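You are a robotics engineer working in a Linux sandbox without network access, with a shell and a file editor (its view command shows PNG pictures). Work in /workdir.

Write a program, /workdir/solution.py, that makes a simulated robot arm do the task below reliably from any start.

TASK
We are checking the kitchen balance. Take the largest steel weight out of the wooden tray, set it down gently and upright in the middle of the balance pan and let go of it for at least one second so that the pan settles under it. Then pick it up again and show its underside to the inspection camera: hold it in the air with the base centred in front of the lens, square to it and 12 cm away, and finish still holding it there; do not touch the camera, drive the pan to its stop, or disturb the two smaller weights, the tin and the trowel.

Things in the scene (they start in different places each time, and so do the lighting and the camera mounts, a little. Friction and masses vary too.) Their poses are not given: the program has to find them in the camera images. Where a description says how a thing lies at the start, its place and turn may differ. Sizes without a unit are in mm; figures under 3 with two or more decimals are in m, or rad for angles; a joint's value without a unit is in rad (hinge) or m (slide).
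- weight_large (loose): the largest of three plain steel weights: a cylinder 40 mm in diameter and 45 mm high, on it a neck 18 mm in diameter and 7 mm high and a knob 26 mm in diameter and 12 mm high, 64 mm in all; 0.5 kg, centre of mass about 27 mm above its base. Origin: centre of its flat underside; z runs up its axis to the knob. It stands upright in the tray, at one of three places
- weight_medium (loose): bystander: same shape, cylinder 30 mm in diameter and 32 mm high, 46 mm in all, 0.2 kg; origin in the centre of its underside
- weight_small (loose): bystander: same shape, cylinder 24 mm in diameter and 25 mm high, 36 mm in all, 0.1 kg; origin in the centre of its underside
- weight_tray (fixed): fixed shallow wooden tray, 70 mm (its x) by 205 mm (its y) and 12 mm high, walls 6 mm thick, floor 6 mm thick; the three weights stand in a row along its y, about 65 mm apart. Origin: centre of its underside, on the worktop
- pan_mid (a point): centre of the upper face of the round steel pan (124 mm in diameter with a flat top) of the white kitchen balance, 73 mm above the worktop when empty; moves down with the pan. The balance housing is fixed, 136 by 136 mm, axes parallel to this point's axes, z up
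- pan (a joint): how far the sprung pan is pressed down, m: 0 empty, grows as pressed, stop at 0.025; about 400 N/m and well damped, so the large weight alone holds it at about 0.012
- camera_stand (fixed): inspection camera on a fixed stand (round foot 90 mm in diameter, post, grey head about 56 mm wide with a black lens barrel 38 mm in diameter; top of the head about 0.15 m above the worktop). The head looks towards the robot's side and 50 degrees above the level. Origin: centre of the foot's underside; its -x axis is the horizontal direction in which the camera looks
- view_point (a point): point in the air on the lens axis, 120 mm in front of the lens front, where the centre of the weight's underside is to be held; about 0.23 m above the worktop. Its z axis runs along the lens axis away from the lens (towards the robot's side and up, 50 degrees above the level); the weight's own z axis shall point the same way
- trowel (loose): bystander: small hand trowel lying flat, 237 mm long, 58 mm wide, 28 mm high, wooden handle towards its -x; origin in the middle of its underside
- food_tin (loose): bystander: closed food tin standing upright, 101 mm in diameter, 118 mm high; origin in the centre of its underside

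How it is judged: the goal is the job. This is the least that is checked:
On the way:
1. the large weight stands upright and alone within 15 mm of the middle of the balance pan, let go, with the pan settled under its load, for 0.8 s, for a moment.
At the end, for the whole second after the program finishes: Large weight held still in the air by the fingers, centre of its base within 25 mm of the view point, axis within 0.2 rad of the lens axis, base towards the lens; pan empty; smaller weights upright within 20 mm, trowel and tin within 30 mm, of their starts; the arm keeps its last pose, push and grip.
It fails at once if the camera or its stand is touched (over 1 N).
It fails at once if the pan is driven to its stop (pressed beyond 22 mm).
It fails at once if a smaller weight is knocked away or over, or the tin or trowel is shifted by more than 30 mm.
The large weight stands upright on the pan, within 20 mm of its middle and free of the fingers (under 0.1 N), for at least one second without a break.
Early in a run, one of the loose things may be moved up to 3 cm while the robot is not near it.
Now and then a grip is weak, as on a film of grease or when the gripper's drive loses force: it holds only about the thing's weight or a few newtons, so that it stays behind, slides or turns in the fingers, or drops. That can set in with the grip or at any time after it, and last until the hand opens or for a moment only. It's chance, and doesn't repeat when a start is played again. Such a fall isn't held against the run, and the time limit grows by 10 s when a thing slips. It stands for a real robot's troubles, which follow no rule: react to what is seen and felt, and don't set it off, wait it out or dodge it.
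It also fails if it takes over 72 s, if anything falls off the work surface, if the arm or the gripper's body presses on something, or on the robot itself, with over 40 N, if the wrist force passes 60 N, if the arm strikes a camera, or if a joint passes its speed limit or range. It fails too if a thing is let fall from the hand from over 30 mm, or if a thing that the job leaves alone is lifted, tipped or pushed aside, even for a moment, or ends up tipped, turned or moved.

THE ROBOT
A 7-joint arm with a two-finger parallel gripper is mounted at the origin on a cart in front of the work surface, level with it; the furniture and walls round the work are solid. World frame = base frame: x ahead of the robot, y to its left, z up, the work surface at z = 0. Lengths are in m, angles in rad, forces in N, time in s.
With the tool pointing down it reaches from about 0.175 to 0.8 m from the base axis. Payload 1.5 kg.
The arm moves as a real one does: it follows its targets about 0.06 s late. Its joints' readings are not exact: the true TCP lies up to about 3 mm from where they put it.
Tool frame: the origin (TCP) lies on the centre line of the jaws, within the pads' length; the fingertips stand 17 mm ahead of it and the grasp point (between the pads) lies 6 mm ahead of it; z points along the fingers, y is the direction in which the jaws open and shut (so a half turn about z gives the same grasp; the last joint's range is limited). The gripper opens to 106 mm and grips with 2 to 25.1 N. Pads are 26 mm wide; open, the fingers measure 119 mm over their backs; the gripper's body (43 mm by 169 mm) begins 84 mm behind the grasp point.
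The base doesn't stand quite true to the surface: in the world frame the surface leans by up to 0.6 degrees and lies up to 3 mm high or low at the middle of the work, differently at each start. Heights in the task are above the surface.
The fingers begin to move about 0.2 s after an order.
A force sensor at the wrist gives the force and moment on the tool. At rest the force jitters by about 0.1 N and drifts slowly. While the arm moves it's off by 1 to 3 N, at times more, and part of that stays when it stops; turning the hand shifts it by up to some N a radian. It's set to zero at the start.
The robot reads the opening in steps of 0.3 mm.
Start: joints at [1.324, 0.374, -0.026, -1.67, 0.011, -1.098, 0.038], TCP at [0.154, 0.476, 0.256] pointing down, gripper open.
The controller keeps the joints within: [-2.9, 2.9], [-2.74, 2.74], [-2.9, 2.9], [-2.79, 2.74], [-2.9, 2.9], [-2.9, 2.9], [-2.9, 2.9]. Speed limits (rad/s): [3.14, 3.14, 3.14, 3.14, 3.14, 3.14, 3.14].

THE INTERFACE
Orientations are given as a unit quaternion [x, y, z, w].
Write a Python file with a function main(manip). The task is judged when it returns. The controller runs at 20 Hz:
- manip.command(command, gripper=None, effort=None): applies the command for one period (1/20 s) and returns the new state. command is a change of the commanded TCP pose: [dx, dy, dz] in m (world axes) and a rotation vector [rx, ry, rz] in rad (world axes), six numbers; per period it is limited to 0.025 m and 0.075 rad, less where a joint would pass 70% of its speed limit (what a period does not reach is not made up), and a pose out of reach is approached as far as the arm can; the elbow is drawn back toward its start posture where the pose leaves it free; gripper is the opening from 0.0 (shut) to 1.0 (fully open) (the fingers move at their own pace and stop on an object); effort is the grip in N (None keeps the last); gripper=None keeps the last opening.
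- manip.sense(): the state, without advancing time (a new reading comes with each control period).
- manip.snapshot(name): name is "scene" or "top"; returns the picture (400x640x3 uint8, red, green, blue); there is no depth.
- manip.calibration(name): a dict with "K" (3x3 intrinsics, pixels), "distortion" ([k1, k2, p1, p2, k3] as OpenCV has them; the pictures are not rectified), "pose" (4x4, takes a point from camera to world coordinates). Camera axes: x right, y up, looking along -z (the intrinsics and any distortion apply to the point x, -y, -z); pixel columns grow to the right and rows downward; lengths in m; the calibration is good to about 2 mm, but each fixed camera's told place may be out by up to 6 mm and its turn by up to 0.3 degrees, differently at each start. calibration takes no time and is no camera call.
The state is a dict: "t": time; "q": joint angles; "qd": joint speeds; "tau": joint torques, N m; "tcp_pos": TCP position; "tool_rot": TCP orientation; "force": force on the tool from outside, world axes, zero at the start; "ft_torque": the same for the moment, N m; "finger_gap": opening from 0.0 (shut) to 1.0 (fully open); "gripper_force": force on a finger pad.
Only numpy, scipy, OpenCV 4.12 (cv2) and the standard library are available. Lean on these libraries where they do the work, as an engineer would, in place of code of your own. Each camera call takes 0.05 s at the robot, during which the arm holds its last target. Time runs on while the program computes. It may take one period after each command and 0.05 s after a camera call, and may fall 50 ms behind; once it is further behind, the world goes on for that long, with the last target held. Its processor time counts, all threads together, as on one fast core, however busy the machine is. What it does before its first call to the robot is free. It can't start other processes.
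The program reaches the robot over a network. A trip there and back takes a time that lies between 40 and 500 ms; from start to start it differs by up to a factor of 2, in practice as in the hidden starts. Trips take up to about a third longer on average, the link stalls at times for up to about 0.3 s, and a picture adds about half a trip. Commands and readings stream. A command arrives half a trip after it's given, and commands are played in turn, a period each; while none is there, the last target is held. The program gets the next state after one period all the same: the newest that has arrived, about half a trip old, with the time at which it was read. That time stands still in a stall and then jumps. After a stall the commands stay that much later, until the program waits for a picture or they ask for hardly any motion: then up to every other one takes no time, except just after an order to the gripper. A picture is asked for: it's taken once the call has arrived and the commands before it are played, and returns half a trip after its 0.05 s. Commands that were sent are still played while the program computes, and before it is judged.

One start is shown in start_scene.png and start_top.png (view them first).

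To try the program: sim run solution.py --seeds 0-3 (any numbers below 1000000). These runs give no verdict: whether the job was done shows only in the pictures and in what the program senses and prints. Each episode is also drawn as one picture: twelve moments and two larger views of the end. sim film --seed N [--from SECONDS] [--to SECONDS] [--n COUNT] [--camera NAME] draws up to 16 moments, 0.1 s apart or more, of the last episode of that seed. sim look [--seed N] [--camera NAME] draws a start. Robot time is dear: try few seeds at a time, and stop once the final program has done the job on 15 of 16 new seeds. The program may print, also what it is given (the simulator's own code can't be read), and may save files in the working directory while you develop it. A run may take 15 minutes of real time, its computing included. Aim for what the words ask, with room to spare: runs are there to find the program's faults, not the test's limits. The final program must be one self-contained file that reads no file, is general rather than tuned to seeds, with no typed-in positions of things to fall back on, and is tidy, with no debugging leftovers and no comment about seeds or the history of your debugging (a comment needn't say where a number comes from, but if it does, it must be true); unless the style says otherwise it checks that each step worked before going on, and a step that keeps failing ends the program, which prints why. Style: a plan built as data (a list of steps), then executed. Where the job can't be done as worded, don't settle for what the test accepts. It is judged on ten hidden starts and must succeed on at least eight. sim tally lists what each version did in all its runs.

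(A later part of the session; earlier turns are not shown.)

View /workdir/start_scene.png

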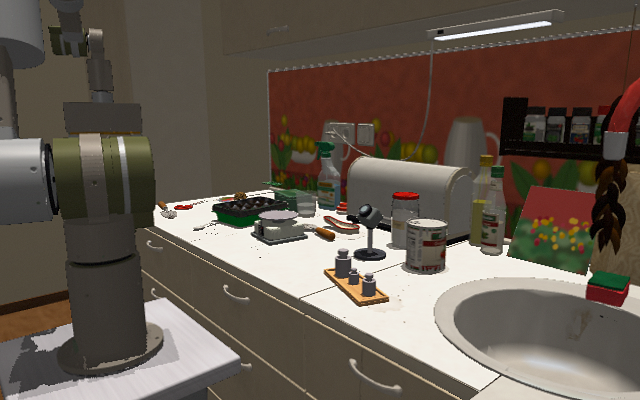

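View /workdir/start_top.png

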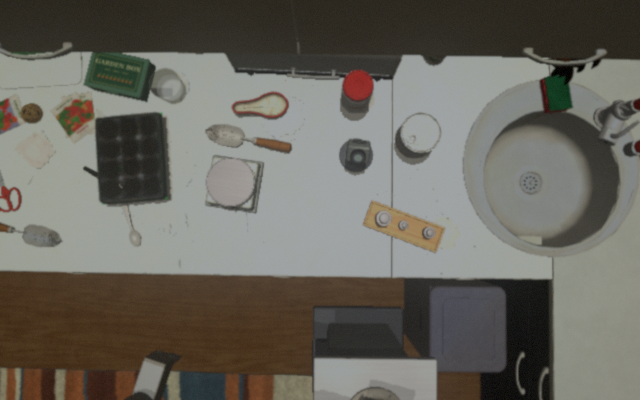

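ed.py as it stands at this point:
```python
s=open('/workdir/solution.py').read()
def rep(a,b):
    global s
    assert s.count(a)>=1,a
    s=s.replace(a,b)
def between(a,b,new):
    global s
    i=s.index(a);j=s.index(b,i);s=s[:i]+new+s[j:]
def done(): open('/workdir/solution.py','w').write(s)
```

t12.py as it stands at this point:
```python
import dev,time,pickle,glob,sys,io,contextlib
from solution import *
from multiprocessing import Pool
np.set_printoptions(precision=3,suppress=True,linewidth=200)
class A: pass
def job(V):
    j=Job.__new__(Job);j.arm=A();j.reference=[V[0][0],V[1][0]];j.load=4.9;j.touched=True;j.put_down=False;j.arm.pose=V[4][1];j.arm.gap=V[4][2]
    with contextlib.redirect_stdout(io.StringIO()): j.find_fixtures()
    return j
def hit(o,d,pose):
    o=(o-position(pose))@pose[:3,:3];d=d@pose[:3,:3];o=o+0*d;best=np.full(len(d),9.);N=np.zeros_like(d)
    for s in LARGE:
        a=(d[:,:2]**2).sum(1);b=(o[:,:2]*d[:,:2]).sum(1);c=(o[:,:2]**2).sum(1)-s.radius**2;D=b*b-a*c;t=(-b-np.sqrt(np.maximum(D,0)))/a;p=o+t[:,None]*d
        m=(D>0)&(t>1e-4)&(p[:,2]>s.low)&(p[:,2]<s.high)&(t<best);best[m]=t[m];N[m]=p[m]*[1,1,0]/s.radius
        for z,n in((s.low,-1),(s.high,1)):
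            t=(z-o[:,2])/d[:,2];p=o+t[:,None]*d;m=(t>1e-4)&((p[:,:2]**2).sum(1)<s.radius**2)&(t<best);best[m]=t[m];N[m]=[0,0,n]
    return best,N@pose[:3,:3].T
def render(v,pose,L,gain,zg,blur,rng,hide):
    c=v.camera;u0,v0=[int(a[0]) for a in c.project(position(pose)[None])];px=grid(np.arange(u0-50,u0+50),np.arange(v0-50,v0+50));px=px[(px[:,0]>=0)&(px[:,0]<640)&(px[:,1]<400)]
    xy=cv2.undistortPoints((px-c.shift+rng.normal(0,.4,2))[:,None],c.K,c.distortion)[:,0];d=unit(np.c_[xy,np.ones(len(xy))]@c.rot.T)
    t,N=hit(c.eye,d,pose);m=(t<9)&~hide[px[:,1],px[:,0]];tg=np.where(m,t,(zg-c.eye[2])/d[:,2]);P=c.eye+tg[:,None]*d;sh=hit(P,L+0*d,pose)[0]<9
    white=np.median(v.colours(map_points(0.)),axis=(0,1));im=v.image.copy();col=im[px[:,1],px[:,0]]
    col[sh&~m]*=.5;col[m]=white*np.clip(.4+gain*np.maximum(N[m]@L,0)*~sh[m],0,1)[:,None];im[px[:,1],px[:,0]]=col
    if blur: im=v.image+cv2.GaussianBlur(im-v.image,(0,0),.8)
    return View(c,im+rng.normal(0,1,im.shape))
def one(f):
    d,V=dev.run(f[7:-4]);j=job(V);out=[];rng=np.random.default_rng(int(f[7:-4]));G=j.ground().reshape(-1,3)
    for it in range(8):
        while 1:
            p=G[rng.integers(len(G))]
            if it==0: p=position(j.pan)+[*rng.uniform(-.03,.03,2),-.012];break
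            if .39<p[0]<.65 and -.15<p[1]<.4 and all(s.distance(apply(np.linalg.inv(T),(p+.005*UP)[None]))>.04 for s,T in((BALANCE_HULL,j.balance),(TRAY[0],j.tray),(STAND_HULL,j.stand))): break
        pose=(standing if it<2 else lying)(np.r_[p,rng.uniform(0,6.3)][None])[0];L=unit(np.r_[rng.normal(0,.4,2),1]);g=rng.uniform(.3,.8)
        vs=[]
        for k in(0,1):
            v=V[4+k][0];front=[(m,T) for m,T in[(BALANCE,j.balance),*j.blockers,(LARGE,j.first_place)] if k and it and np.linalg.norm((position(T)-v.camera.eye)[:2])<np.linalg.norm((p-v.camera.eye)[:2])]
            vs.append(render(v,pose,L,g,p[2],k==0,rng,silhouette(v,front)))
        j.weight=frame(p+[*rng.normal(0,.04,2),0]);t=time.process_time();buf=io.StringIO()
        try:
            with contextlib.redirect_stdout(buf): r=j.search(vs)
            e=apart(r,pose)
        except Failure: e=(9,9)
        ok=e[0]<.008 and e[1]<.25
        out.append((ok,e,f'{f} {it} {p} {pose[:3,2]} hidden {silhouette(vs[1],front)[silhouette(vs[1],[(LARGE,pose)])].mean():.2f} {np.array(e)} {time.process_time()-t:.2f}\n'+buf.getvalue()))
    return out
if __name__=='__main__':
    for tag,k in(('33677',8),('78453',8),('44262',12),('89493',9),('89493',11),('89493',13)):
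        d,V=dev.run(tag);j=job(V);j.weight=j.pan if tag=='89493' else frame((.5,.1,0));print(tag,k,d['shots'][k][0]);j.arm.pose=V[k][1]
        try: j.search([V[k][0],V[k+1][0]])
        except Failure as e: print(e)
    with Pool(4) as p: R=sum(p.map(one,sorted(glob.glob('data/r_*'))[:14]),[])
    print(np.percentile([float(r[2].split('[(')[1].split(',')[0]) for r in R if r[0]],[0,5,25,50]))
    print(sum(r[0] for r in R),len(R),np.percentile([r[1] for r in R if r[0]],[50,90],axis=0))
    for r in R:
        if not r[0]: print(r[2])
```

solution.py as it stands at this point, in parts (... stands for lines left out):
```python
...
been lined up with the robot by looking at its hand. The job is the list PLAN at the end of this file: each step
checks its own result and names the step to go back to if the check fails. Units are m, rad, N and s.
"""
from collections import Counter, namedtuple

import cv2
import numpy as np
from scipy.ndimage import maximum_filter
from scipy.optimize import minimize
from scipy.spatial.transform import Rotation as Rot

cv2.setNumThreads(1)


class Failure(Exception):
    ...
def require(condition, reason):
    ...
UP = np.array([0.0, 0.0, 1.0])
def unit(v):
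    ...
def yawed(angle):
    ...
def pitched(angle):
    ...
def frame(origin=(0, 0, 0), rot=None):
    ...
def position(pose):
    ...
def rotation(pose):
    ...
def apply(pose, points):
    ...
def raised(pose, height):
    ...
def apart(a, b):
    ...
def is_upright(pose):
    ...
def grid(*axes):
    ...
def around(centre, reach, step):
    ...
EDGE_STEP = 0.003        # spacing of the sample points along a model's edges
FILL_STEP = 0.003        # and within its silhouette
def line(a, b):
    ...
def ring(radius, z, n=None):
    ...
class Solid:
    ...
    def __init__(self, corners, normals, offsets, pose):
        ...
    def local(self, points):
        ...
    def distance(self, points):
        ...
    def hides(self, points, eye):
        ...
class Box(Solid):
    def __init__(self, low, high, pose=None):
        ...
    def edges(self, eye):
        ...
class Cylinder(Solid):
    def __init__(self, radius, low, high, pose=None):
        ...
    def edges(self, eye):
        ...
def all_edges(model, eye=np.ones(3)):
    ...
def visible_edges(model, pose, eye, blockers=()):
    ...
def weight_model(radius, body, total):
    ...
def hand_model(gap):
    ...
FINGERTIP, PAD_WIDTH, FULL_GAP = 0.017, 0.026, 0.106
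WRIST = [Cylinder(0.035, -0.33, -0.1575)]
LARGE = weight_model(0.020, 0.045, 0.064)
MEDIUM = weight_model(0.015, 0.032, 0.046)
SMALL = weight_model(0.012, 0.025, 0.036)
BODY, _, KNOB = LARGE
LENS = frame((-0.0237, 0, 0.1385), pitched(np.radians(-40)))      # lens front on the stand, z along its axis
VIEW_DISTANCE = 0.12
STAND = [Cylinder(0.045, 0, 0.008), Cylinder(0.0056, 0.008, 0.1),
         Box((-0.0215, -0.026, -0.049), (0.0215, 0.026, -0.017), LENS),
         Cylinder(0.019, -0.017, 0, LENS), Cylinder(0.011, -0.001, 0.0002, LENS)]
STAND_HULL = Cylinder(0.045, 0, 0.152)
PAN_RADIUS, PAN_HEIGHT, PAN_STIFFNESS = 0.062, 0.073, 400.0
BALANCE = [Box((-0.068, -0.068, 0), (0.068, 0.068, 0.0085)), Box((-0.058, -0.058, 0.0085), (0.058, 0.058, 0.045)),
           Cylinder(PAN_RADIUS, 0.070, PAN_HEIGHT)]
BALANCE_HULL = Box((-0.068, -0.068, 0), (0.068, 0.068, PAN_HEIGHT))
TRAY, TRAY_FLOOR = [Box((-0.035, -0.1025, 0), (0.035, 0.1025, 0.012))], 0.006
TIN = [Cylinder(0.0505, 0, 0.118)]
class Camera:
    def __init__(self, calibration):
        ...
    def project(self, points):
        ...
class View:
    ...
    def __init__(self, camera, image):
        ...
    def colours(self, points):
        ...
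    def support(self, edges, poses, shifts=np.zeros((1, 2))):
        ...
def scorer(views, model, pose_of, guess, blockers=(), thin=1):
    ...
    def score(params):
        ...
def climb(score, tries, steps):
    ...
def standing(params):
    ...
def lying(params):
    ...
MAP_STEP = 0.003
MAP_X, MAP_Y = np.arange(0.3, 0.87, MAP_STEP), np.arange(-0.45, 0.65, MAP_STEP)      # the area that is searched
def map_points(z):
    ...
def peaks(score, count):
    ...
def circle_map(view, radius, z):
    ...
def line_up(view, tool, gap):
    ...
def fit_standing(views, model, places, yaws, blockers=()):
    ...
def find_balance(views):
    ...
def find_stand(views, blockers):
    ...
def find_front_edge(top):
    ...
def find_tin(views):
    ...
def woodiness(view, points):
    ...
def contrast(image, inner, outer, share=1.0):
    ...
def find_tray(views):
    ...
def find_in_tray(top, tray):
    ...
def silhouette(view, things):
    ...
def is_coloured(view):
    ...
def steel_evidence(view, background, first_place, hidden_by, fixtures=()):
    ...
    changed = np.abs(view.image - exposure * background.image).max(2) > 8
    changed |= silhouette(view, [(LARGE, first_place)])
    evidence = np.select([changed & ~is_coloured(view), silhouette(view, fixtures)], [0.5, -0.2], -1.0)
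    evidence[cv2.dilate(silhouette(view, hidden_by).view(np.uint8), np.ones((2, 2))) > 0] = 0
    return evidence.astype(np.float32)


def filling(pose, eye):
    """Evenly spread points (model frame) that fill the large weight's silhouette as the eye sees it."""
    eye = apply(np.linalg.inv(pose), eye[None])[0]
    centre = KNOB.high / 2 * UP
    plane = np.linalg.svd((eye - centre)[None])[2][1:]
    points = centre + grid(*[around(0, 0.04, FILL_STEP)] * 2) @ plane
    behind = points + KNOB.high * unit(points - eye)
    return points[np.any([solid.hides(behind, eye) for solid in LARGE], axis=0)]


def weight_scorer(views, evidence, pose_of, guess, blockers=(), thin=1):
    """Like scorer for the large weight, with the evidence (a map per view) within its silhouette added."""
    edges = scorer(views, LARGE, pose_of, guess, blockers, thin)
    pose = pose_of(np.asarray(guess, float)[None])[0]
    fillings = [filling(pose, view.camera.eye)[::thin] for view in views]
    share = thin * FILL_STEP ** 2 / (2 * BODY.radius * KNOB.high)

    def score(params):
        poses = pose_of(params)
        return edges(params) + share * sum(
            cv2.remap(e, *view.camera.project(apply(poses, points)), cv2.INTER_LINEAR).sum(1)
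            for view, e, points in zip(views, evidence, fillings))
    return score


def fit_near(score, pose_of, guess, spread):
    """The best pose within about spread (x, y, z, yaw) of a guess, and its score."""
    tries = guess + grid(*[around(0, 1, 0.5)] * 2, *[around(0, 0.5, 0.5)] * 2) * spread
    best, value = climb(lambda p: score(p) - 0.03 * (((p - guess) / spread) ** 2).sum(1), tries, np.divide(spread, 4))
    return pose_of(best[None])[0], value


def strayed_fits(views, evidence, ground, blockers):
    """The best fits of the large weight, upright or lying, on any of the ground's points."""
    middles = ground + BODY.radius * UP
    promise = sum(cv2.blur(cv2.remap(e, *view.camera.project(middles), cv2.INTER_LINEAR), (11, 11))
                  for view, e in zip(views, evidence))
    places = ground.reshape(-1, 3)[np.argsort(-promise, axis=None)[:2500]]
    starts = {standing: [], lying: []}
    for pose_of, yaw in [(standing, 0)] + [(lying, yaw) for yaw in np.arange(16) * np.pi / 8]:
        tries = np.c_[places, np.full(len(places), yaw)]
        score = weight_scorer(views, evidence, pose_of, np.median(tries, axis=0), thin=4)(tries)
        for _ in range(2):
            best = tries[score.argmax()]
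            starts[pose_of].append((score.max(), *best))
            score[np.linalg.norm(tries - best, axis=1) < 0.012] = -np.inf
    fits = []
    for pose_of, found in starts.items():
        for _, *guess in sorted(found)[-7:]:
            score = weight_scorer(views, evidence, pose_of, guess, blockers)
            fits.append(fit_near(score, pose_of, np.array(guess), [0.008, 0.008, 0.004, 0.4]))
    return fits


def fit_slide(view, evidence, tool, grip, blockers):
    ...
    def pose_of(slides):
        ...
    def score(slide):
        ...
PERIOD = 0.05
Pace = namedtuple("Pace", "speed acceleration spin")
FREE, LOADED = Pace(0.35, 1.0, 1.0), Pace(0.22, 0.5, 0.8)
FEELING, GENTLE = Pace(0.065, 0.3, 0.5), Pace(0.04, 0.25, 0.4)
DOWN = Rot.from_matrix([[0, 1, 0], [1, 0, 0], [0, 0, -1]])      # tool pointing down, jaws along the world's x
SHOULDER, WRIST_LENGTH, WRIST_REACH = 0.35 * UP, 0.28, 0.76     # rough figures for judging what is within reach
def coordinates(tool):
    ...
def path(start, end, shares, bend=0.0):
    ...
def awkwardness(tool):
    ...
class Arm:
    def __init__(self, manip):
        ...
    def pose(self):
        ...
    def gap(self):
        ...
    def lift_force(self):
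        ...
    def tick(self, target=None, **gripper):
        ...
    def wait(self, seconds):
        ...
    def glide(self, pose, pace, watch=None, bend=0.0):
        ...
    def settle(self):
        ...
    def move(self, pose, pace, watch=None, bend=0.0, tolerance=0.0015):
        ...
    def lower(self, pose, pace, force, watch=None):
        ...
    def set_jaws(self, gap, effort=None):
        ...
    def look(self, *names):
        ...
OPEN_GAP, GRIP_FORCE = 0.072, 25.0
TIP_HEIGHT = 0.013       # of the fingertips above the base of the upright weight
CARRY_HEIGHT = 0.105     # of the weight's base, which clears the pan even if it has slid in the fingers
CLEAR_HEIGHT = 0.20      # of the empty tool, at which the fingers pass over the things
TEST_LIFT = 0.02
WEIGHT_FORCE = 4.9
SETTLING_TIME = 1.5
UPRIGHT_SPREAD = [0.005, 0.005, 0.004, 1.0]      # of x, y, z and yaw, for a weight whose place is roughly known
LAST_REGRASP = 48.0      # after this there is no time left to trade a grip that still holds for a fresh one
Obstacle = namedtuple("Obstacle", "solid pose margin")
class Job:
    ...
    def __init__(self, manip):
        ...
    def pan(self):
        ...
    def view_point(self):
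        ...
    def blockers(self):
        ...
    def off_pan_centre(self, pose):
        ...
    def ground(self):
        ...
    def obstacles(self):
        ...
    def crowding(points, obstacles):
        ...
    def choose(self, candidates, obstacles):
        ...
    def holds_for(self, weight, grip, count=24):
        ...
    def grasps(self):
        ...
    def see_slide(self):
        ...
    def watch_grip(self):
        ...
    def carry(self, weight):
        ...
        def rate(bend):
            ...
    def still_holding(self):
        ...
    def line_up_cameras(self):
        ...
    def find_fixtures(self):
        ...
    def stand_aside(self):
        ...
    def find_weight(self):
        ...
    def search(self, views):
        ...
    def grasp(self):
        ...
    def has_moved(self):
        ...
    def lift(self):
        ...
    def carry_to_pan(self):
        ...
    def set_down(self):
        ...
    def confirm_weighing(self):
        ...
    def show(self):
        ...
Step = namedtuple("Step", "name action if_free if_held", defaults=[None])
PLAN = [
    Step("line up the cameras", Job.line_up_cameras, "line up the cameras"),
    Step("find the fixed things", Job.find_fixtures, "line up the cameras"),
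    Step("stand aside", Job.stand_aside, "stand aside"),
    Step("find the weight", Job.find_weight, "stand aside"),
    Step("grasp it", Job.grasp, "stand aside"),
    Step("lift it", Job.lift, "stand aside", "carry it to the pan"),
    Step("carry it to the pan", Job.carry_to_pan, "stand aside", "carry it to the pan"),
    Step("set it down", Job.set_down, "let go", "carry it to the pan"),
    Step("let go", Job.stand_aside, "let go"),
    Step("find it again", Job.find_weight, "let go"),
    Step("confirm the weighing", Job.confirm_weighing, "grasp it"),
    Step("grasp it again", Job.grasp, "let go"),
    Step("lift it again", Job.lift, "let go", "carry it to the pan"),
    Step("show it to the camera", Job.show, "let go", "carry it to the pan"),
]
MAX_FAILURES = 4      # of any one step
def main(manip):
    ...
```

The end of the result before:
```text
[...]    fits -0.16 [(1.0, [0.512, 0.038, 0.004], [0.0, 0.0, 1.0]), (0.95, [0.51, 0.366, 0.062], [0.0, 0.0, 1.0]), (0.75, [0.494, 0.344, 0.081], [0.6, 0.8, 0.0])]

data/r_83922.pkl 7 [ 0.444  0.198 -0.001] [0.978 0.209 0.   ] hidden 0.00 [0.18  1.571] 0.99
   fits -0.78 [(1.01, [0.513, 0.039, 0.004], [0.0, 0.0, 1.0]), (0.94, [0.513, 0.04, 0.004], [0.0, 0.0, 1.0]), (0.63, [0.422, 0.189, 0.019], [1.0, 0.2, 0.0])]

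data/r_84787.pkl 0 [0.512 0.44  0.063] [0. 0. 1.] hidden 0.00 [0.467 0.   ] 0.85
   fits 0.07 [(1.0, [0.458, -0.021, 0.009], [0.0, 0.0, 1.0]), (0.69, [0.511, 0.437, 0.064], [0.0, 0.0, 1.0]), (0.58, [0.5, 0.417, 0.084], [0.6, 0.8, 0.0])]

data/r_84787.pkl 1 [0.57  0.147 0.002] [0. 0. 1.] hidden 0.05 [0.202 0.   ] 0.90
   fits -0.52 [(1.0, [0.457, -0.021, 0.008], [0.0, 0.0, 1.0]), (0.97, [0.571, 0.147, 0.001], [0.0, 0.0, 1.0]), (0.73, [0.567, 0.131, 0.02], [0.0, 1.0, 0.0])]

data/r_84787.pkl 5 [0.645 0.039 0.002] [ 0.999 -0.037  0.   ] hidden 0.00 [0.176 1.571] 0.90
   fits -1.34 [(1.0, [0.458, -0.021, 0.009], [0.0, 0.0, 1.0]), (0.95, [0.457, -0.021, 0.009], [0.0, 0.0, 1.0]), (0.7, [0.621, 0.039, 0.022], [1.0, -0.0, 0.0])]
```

```bash
cd /workdir; python3 - <<'E'
from ed import *
between("def filling(","def fit_near",'''def filling(pose, eye):
    """Evenly spread points (model frame) within the large weight's silhouette, and in a band round it."""
    eye = apply(np.linalg.inv(pose), eye[None])[0]
    centre, axis = KNOB.high / 2 * UP, around(0, 0.05, FILL_STEP)
    points = centre + grid(axis, axis) @ np.linalg.svd((eye - centre)[None])[2][1:]
    behind = points + KNOB.high * unit(points - eye)
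    inside = np.any([solid.hides(behind, eye) for solid in LARGE], axis=0)
    distance = distance_transform_edt(~inside.reshape(len(axis), -1)).ravel()
    return points[inside], points[(distance > 1.2) & (distance < 4.2)]


def weight_scorer(views, evidence, pose_of, guess, blockers=(), thin=1):
    """Like scorer for the large weight, plus the evidence (a map per view) within its silhouette, less that
    round it: unlike a large shadow, the weight makes a patch of just its own shape."""
    edges = scorer(views, LARGE, pose_of, guess, blockers, thin)
    pose = pose_of(np.asarray(guess, float)[None])[0]
    share = thin * FILL_STEP ** 2 / (2 * BODY.radius * KNOB.high)
    terms = []
    for view, image in zip(views, evidence):
        inside, band = filling(pose, view.camera.eye)
        terms += [(view.camera, image, inside[::thin]), (view.camera, -BAND * np.maximum(image, 0), band[::thin])]

    def score(params):
        poses = pose_of(params)
        return EDGE * edges(params) + share * sum(cv2.remap(image, *camera.project(apply(poses, points)), cv2.INTER_LINEAR).sum(1)
                                           for camera, image, points in terms)
    return score


''')
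rep("import maximum_filter","import distance_transform_edt, maximum_filter")
rep("def filling(","BAND, EDGE = 0.8, 1.0\n\n\ndef filling(")
rep("    promise = sum(cv2.blur(cv2.remap(e, *view.camera.project(middles), cv2.INTER_LINEAR), (11, 11))\n                  for view, e in zip(views, evidence))","    maps = [cv2.remap(image, *view.camera.project(middles), cv2.INTER_LINEAR) for view, image in zip(views, evidence)]\n    promise = sum(cv2.blur(m, (11, 11)) - cv2.blur(np.maximum(m, 0), (35, 35)) for m in maps)")
done()
s=open('t12.py').read()
s=s.replace("def one(f):\n    d,V=dev.run(f[7:-4]);j=job(V);",'''def one(f):
    d,V=dev.run(f[7:-4]);j=job(V)
    K=[k for k in range(6,len(V)) if d['shots'][k][0]=='top' and V[k][2]>.06 and abs(V[k][1][1,3]-j.pan[1,3])<.015]
    if not K: return []
    j.arm.pose=V[K[0]][1];j.weight=j.pan;buf=io.StringIO();j.put_down=True
    with contextlib.redirect_stdout(buf):
        try: j.search([V[K[0]][0],V[K[0]+1][0]])
        except Failure: pass
    print('real',f,buf.getvalue()[:150].strip());j.put_down=False
    B=[]
    for k in(0,1):
        v=V[K[0]+k][0];m=silhouette(v,[([Cylinder(.085,0,.135)],j.balance)])&~silhouette(v,[(LARGE,j.first_place)]);im=v.image.copy();im[m]=V[k][0].image[m];B.append(View(v.camera,im))
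    ''').replace("v=V[4+k][0];front","v=B[k];front").replace(",(LARGE,j.first_place)] if k","] if k").replace("[:14]","").replace("for r in R:\n        if not r[0]: print(r[2])","for r in R:\n        if not r[0] and len(sys.argv)>3: print(r[2][:190])")
s=s.replace("class A: pass","class A: pass\nimport solution\nsolution.BAND,solution.EDGE=map(float,sys.argv[1:3])")
open('t12.py','w').write(s)
E
export OMP_NUM_THREADS=1 OPENBLAS_NUM_THREADS=1; python3 t12.py 0.8 2 v; for a in "0.8 1" "0.5 2" "0.8 3.5" "1.2 2"; do echo $a; python3 t12.py $a | tail -3; done
```

```text
33677 8 top
   fits -0.11 [(1.27, [0.568, 0.173, 0.023], [-1.0, 0.2, 0.0]), (1.24, [0.568, 0.171, 0.022], [-1.0, 0.2, 0.0]), (1.11, [0.506, 0.177, 0.021], [1.0, 0.0, 0.0])]
78453 8 top
   fits -1.32 [(1.43, [0.436, 0.08, 0.022], [-1.0, -0.1, 0.0]), (1.39, [0.436, 0.08, 0.022], [-1.0, -0.1, 0.0]), (1.36, [0.436, 0.079, 0.021], [-1.0, -0.1, 0.0])]
44262 12 top
   fits -0.37 [(1.06, [0.403, 0.188, 0.02], [1.0, -0.1, 0.0]), (0.97, [0.403, 0.188, 0.021], [1.0, -0.1, 0.0]), (0.95, [0.404, 0.189, 0.02], [1.0, -0.1, 0.0])]
89493 9 top
   fits 0.62 [(0.85, [0.472, 0.277, 0.055], [0.0, 0.0, 1.0]), (0.79, [0.47, 0.274, 0.055], [0.0, 0.0, 1.0]), (0.68, [0.46, 0.262, 0.079], [0.6, 0.8, 0.0])]
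89493 11 top
   fits 0.31 [(0.72, [0.488, 0.266, 0.056], [0.0, 0.0, 1.0]), (0.62, [0.383, 0.538, -0.006], [0.0, 0.0, 1.0]), (0.61, [0.47, 0.288, 0.076], [0.8, -0.6, 0.0])]
89493 13 top
   fits -0.29 [(0.68, [0.505, 0.256, 0.056], [0.0, 0.0, 1.0]), (0.61, [0.529, 0.257, 0.078], [-1.0, 0.2, 0.0]), (0.57, [0.495, 0.236, 0.059], [0.0, 0.0, 1.0])]
real data/r_44262.pkl fits 0.84 [(1.04, [0.467, 0.016, 0.06], [0.0, 0.0, 1.0]), (0.85, [0.467, 0.017, 0.06], [0.0, 0.0, 1.0]), (0.83, [0.467, 0.017, 0.06], [0.0, 0.0, 1.
real data/r_50970.pkl fits 1.21 [(1.41, [0.584, -0.048, 0.057], [0.0, 0.0, 1.0]), (1.19, [0.582, -0.052, 0.058], [0.0, 0.0, 1.0]), (1.18, [0.58, -0.053, 0.059], [0.0, 0.
real data/r_79000.pkl fits 1.1 [(1.3, [0.468, 0.368, 0.057], [0.0, 0.0, 1.0]), (1.14, [0.466, 0.362, 0.059], [0.0, 0.0, 1.0]), (1.11, [0.465, 0.361, 0.059], [0.0, 0.0, 1
real data/r_79556.pkl fits 1.31 [(1.51, [0.563, 0.328, 0.058], [0.0, 0.0, 1.0]), (1.31, [0.563, 0.328, 0.058], [0.0, 0.0, 1.0]), (1.25, [0.563, 0.328, 0.058], [0.0, 0.0,
real data/r_35066.pkl fits 1.02 [(1.22, [0.496, 0.37, 0.06], [0.0, 0.0, 1.0]), (1.03, [0.495, 0.369, 0.06], [0.0, 0.0, 1.0]), (0.88, [0.504, 0.386, 0.058], [0.0, 0.0, 1.
real data/r_35856.pkl fits 1.02 [(1.22, [0.554, -0.052, 0.064], [0.0, 0.0, 1.0]), (1.02, [0.554, -0.052, 0.063], [0.0, 0.0, 1.0]), (0.97, [0.554, -0.051, 0.063], [0.0, 0
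real data/r_89493.pkl fits 0.62 [(0.85, [0.472, 0.277, 0.055], [0.0, 0.0, 1.0]), (0.82, [0.458, 0.25, 0.06], [0.0, 0.0, 1.0]), (0.79, [0.47, 0.274, 0.055], [0.0, 0.0, 1.
real data/r_94026.pkl fits 0.79 [(0.99, [0.607, 0.027, 0.064], [0.0, 0.0, 1.0]), (0.8, [0.607, 0.027, 0.064], [0.0, 0.0, 1.0]), (0.73, [0.606, 0.025, 0.064], [0.0, 0.0,
real data/r_16314.pkl fits 1.22 [(1.42, [0.452, 0.052, 0.063], [0.0, 0.0, 1.0]), (1.21, [0.452, 0.052, 0.062], [0.0, 0.0, 1.0]), (1.2, [0.452, 0.052, 0.063], [0.0, 0.0,
real data/r_33677.pkl fits 0.73 [(0.93, [0.51, 0.429, 0.062], [0.0, 0.0, 1.0]), (0.79, [0.51, 0.427, 0.063], [0.0, 0.0, 1.0]), (0.71, [0.507, 0.422, 0.061], [0.0, 0.0, 1
real data/r_83922.pkl fits 0.97 [(1.17, [0.519, 0.361, 0.061], [0.0, 0.0, 1.0]), (0.98, [0.519, 0.362, 0.061], [0.0, 0.0, 1.0]), (0.86, [0.519, 0.364, 0.061], [0.0, 0.0,
real data/r_84787.pkl fits 1.17 [(1.37, [0.525, 0.438, 0.063], [0.0, 0.0, 1.0]), (1.18, [0.525, 0.438, 0.063], [0.0, 0.0, 1.0]), (1.09, [0.524, 0.437, 0.062], [0.0, 0.0,
real data/r_70443.pkl fits 0.81 [(1.01, [0.495, -0.041, 0.061], [0.0, 0.0, 1.0]), (0.83, [0.499, -0.039, 0.06], [0.0, 0.0, 1.0]), (0.76, [0.499, -0.038, 0.06], [0.0, 0.0
real data/r_76105.pkl fits 1.15 [(1.35, [0.46, 0.232, 0.061], [0.0, 0.0, 1.0]), (1.18, [0.459, 0.232, 0.061], [0.0, 0.0, 1.0]), (1.14, [0.459, 0.232, 0.061], [0.0, 0.0,
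real data/r_78453.pkl fits 0.84 [(1.04, [0.643, -0.105, 0.065], [0.0, 0.0, 1.0]), (0.85, [0.644, -0.107, 0.064], [0.0, 0.0, 1.0]), (0.8, [0.643, -0.108, 0.065], [0.0, 0.
real data/r_97358.pkl fits 1.16 [(1.36, [0.54, 0.334, 0.06], [0.0, 0.0, 1.0]), (1.18, [0.54, 0.334, 0.06], [0.0, 0.0, 1.0]), (1.12, [0.541, 0.336, 0.059], [0.0, 0.0, 1.0
[0.53  0.684 1.062 1.22 ]
102 128 [[0.002 0.011]
 [0.004 0.056]]
data/r_33677.pkl 1 [ 0.549 -0.045  0.002] [0. 0. 1.] hidden 0.00 [0.02 0.  ] 1.10
   fits -1.4 [(1.2, [0.535, -0.06, 0.0], [0.0, 0.0, 1.0]), (1.18, [0.55, -0.046, 0.0], [0.0, 0.0, 1.0]), (1.
data/r_33677.pkl 3 [ 0.405 -0.147  0.002] [0.856 0.518 0.   ] hidden 0.00 [0.01  0.001] 1.19
   fits -0.04 [(0.84, [0.393, -0.152, 0.018], [0.9, 0.5, 0.0]), (0.82, [0.393, -0.152, 0.017], [0
data/r_33677.pkl 5 [0.549 0.207 0.002] [-0.771  0.637  0.   ] hidden 0.00 [0.046 1.564] 1.22
   fits -1.09 [(1.17, [0.526, 0.17, 0.022], [0.6, 0.8, 0.0]), (1.09, [0.555, 0.176, 0.022], [-0.8
data/r_33677.pkl 7 [0.462 0.246 0.002] [ 0.513 -0.858  0.   ] hidden 0.00 [0.015 0.037] 1.24
   fits -1.46 [(0.9, [0.441, 0.255, 0.024], [0.5, -0.8, 0.0]), (0.88, [0.435, 0.248, 0.021], [0.8
data/r_35066.pkl 1 [ 0.507  0.042 -0.002] [0. 0. 1.] hidden 0.00 [0.048 1.571] 1.22
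   fits 1.13 [(1.2, [0.476, 0.01, 0.015], [0.7, 0.7, 0.0]), (1.19, [0.469, 0.001, 0.016], [0.7, 0.7, 0.0])
data/r_35066.pkl 6 [ 0.522  0.198 -0.002] [-0.976 -0.216  0.   ] hidden 0.00 [0.055 3.078] 1.20
   fits -0.01 [(0.83, [0.491, 0.188, 0.017], [1.0, 0.3, 0.0]), (0.82, [0.483, 0.175, 0.02], [1
data/r_35856.pkl 1 [0.441 0.015 0.002] [0. 0. 1.] hidden 0.00 [0.012 0.   ] 1.29
   fits 0.29 [(1.07, [0.447, 0.025, -0.001], [0.0, 0.0, 1.0]), (1.03, [0.448, 0.027, -0.001], [0.0, 0.0, 1.0]
data/r_35856.pkl 3 [ 0.435 -0.015  0.002] [-0.886  0.463  0.   ] hidden 0.00 [0.01  0.091] 1.31
   fits -1.07 [(1.12, [0.448, -0.033, 0.023], [-0.8, 0.5, 0.0]), (1.11, [0.45, -0.031, 0.023],
data/r_35856.pkl 4 [0.411 0.339 0.002] [-0.01  1.    0.  ] hidden 0.00 [0.012 0.07 ] 1.24
   fits -1.56 [(0.89, [0.407, 0.306, 0.027], [-0.1, 1.0, 0.0]), (0.75, [0.412, 0.366, 0.024], [-0.1,
data/r_35856.pkl 5 [ 0.411 -0.048  0.002] [ 0.777 -0.63   0.   ] hidden 0.00 [0.013 0.061] 1.23
   fits -0.03 [(0.94, [0.403, -0.025, 0.017], [0.7, -0.7, 0.0]), (0.86, [0.399, -0.025, 0.018]
data/r_35856.pkl 6 [0.621 0.084 0.002] [ 0.315 -0.949  0.   ] hidden 0.77 [0.192 1.571] 1.22
   fits -0.86 [(0.34, [0.555, 0.288, 0.007], [0.0, 0.0, 1.0]), (0.29, [0.412, 0.034, 0.015], [-1.
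data/r_44262.pkl 0 [ 0.467 -0.008  0.062] [0. 0. 1.] hidden 0.00 [0.032 0.   ] 1.24
   fits -0.73 [(1.2, [0.487, 0.015, 0.054], [0.0, 0.0, 1.0]), (1.19, [0.468, -0.007, 0.061], [0.0, 0.0, 1.
data/r_44262.pkl 2 [ 0.63   0.339 -0.   ] [ 0.707 -0.707  0.   ] hidden 0.00 [0.031 0.748] 1.18
   fits -0.29 [(0.9, [0.614, 0.354, 0.02], [0.7, -0.7, 0.0]), (0.9, [0.601, 0.328, 0.02], [1.0
data/r_44262.pkl 6 [ 0.516  0.135 -0.   ] [-0.751 -0.661  0.   ] hidden 1.00 [0.194 2.448] 1.21
   fits -0.33 [(0.65, [0.363, 0.243, 0.018], [1.0, 0.0, 0.0]), (0.64, [0.387, 0.23, 0.021], [-
data/r_50970.pkl 3 [ 0.528  0.066 -0.003] [-0.851  0.526  0.   ] hidden 0.00 [0.013 0.056] 1.25
   fits -1.21 [(0.77, [0.537, 0.047, 0.017], [-0.8, 0.6, 0.0]), (0.69, [0.534, 0.04, 0.019], [
data/r_50970.pkl 5 [ 0.534  0.171 -0.003] [-0.769  0.639  0.   ] hidden 0.00 [0.008 0.013] 1.19
   fits -1.19 [(0.6, [0.545, 0.151, 0.017], [-0.8, 0.6, 0.0]), (0.56, [0.521, 0.139, 0.015], [
data/r_76105.pkl 4 [ 0.63   0.318 -0.   ] [-0.919 -0.393  0.   ] hidden 0.10 [0.074 3.068] 1.23
   fits -0.75 [(0.71, [0.589, 0.287, 0.021], [0.9, 0.3, 0.0]), (0.7, [0.589, 0.289, 0.02], [1.
data/r_76105.pkl 6 [ 0.45  -0.051 -0.   ] [-0.555 -0.832  0.   ] hidden 0.00 [0.062 3.085] 1.25
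   fits -1.1 [(1.29, [0.426, -0.083, 0.023], [0.6, 0.8, 0.0]), (1.28, [0.464, -0.032, 0.018], 
data/r_78453.pkl 7 [0.615 0.342 0.001] [-0.558 -0.83   0.   ] hidden 0.00 [0.047 3.111] 1.23
   fits -0.35 [(0.88, [0.602, 0.321, 0.017], [0.5, 0.8, 0.0]), (0.76, [0.602, 0.321, 0.017], [0.6
data/r_79000.pkl 0 [0.46  0.371 0.058] [0. 0. 1.] hidden 0.00 [0.013 0.   ] 1.16
   fits 0.48 [(1.19, [0.464, 0.383, 0.054], [0.0, 0.0, 1.0]), (1.18, [0.462, 0.38, 0.055], [0.0, 0.0, 1.0]), 
data/r_79556.pkl 0 [0.553 0.307 0.059] [0. 0. 1.] hidden 0.00 [0.009 0.   ] 1.22
   fits 0.58 [(1.29, [0.548, 0.299, 0.059], [0.0, 0.0, 1.0]), (1.24, [0.547, 0.298, 0.059], [0.0, 0.0, 1.0]),
data/r_79556.pkl 6 [ 0.444  0.369 -0.003] [-0.798 -0.603  0.   ] hidden 0.00 [0.046 3.134] 1.22
   fits -1.37 [(1.04, [0.426, 0.354, 0.019], [0.8, 0.6, 0.0]), (1.0, [0.426, 0.354, 0.017], [0
data/r_83922.pkl 7 [ 0.444  0.198 -0.001] [0.978 0.209 0.   ] hidden 0.00 [0.009 0.064] 1.28
   fits -1.13 [(0.76, [0.423, 0.184, 0.019], [1.0, 0.3, 0.0]), (0.75, [0.422, 0.187, 0.019], [1.0
data/r_89493.pkl 0 [0.459 0.267 0.059] [0. 0. 1.] hidden 0.00 [0.023 0.   ] 1.17
   fits -0.05 [(1.26, [0.445, 0.249, 0.063], [0.0, 0.0, 1.0]), (1.13, [0.459, 0.268, 0.058], [0.0, 0.0, 1.0])
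data/r_89493.pkl 3 [ 0.483  0.102 -0.003] [-0.521 -0.854  0.   ] hidden 0.00 [0.047 3.092] 1.26
   fits -0.06 [(1.23, [0.469, 0.082, 0.016], [0.6, 0.8, 0.0]), (1.18, [0.47, 0.082, 0.018], [0
data/r_97358.pkl 7 [ 0.447  0.105 -0.002] [-0.895 -0.446  0.   ] hidden 0.00 [0.05  3.131] 1.13
   fits -1.32 [(1.29, [0.424, 0.091, 0.017], [0.9, 0.5, 0.0]), (1.22, [0.424, 0.09, 0.017], [0
0.8 1
[0.3   0.483 0.79  0.9  ]
102 128 [[0.002 0.011]
 [0.004 0.043]]
0.5 2
[0.58 0.77 1.15 1.29]
101 128 [[0.002 0.01 ]
 [0.004 0.051]]
0.8 3.5
[1.05  1.156 1.562 1.72 ]
100 128 [[0.002 0.011]
 [0.004 0.052]]
1.2 2
[0.47 0.63 1.01 1.16]
101 128 [[0.002 0.009]
 [0.004 0.058]]
```

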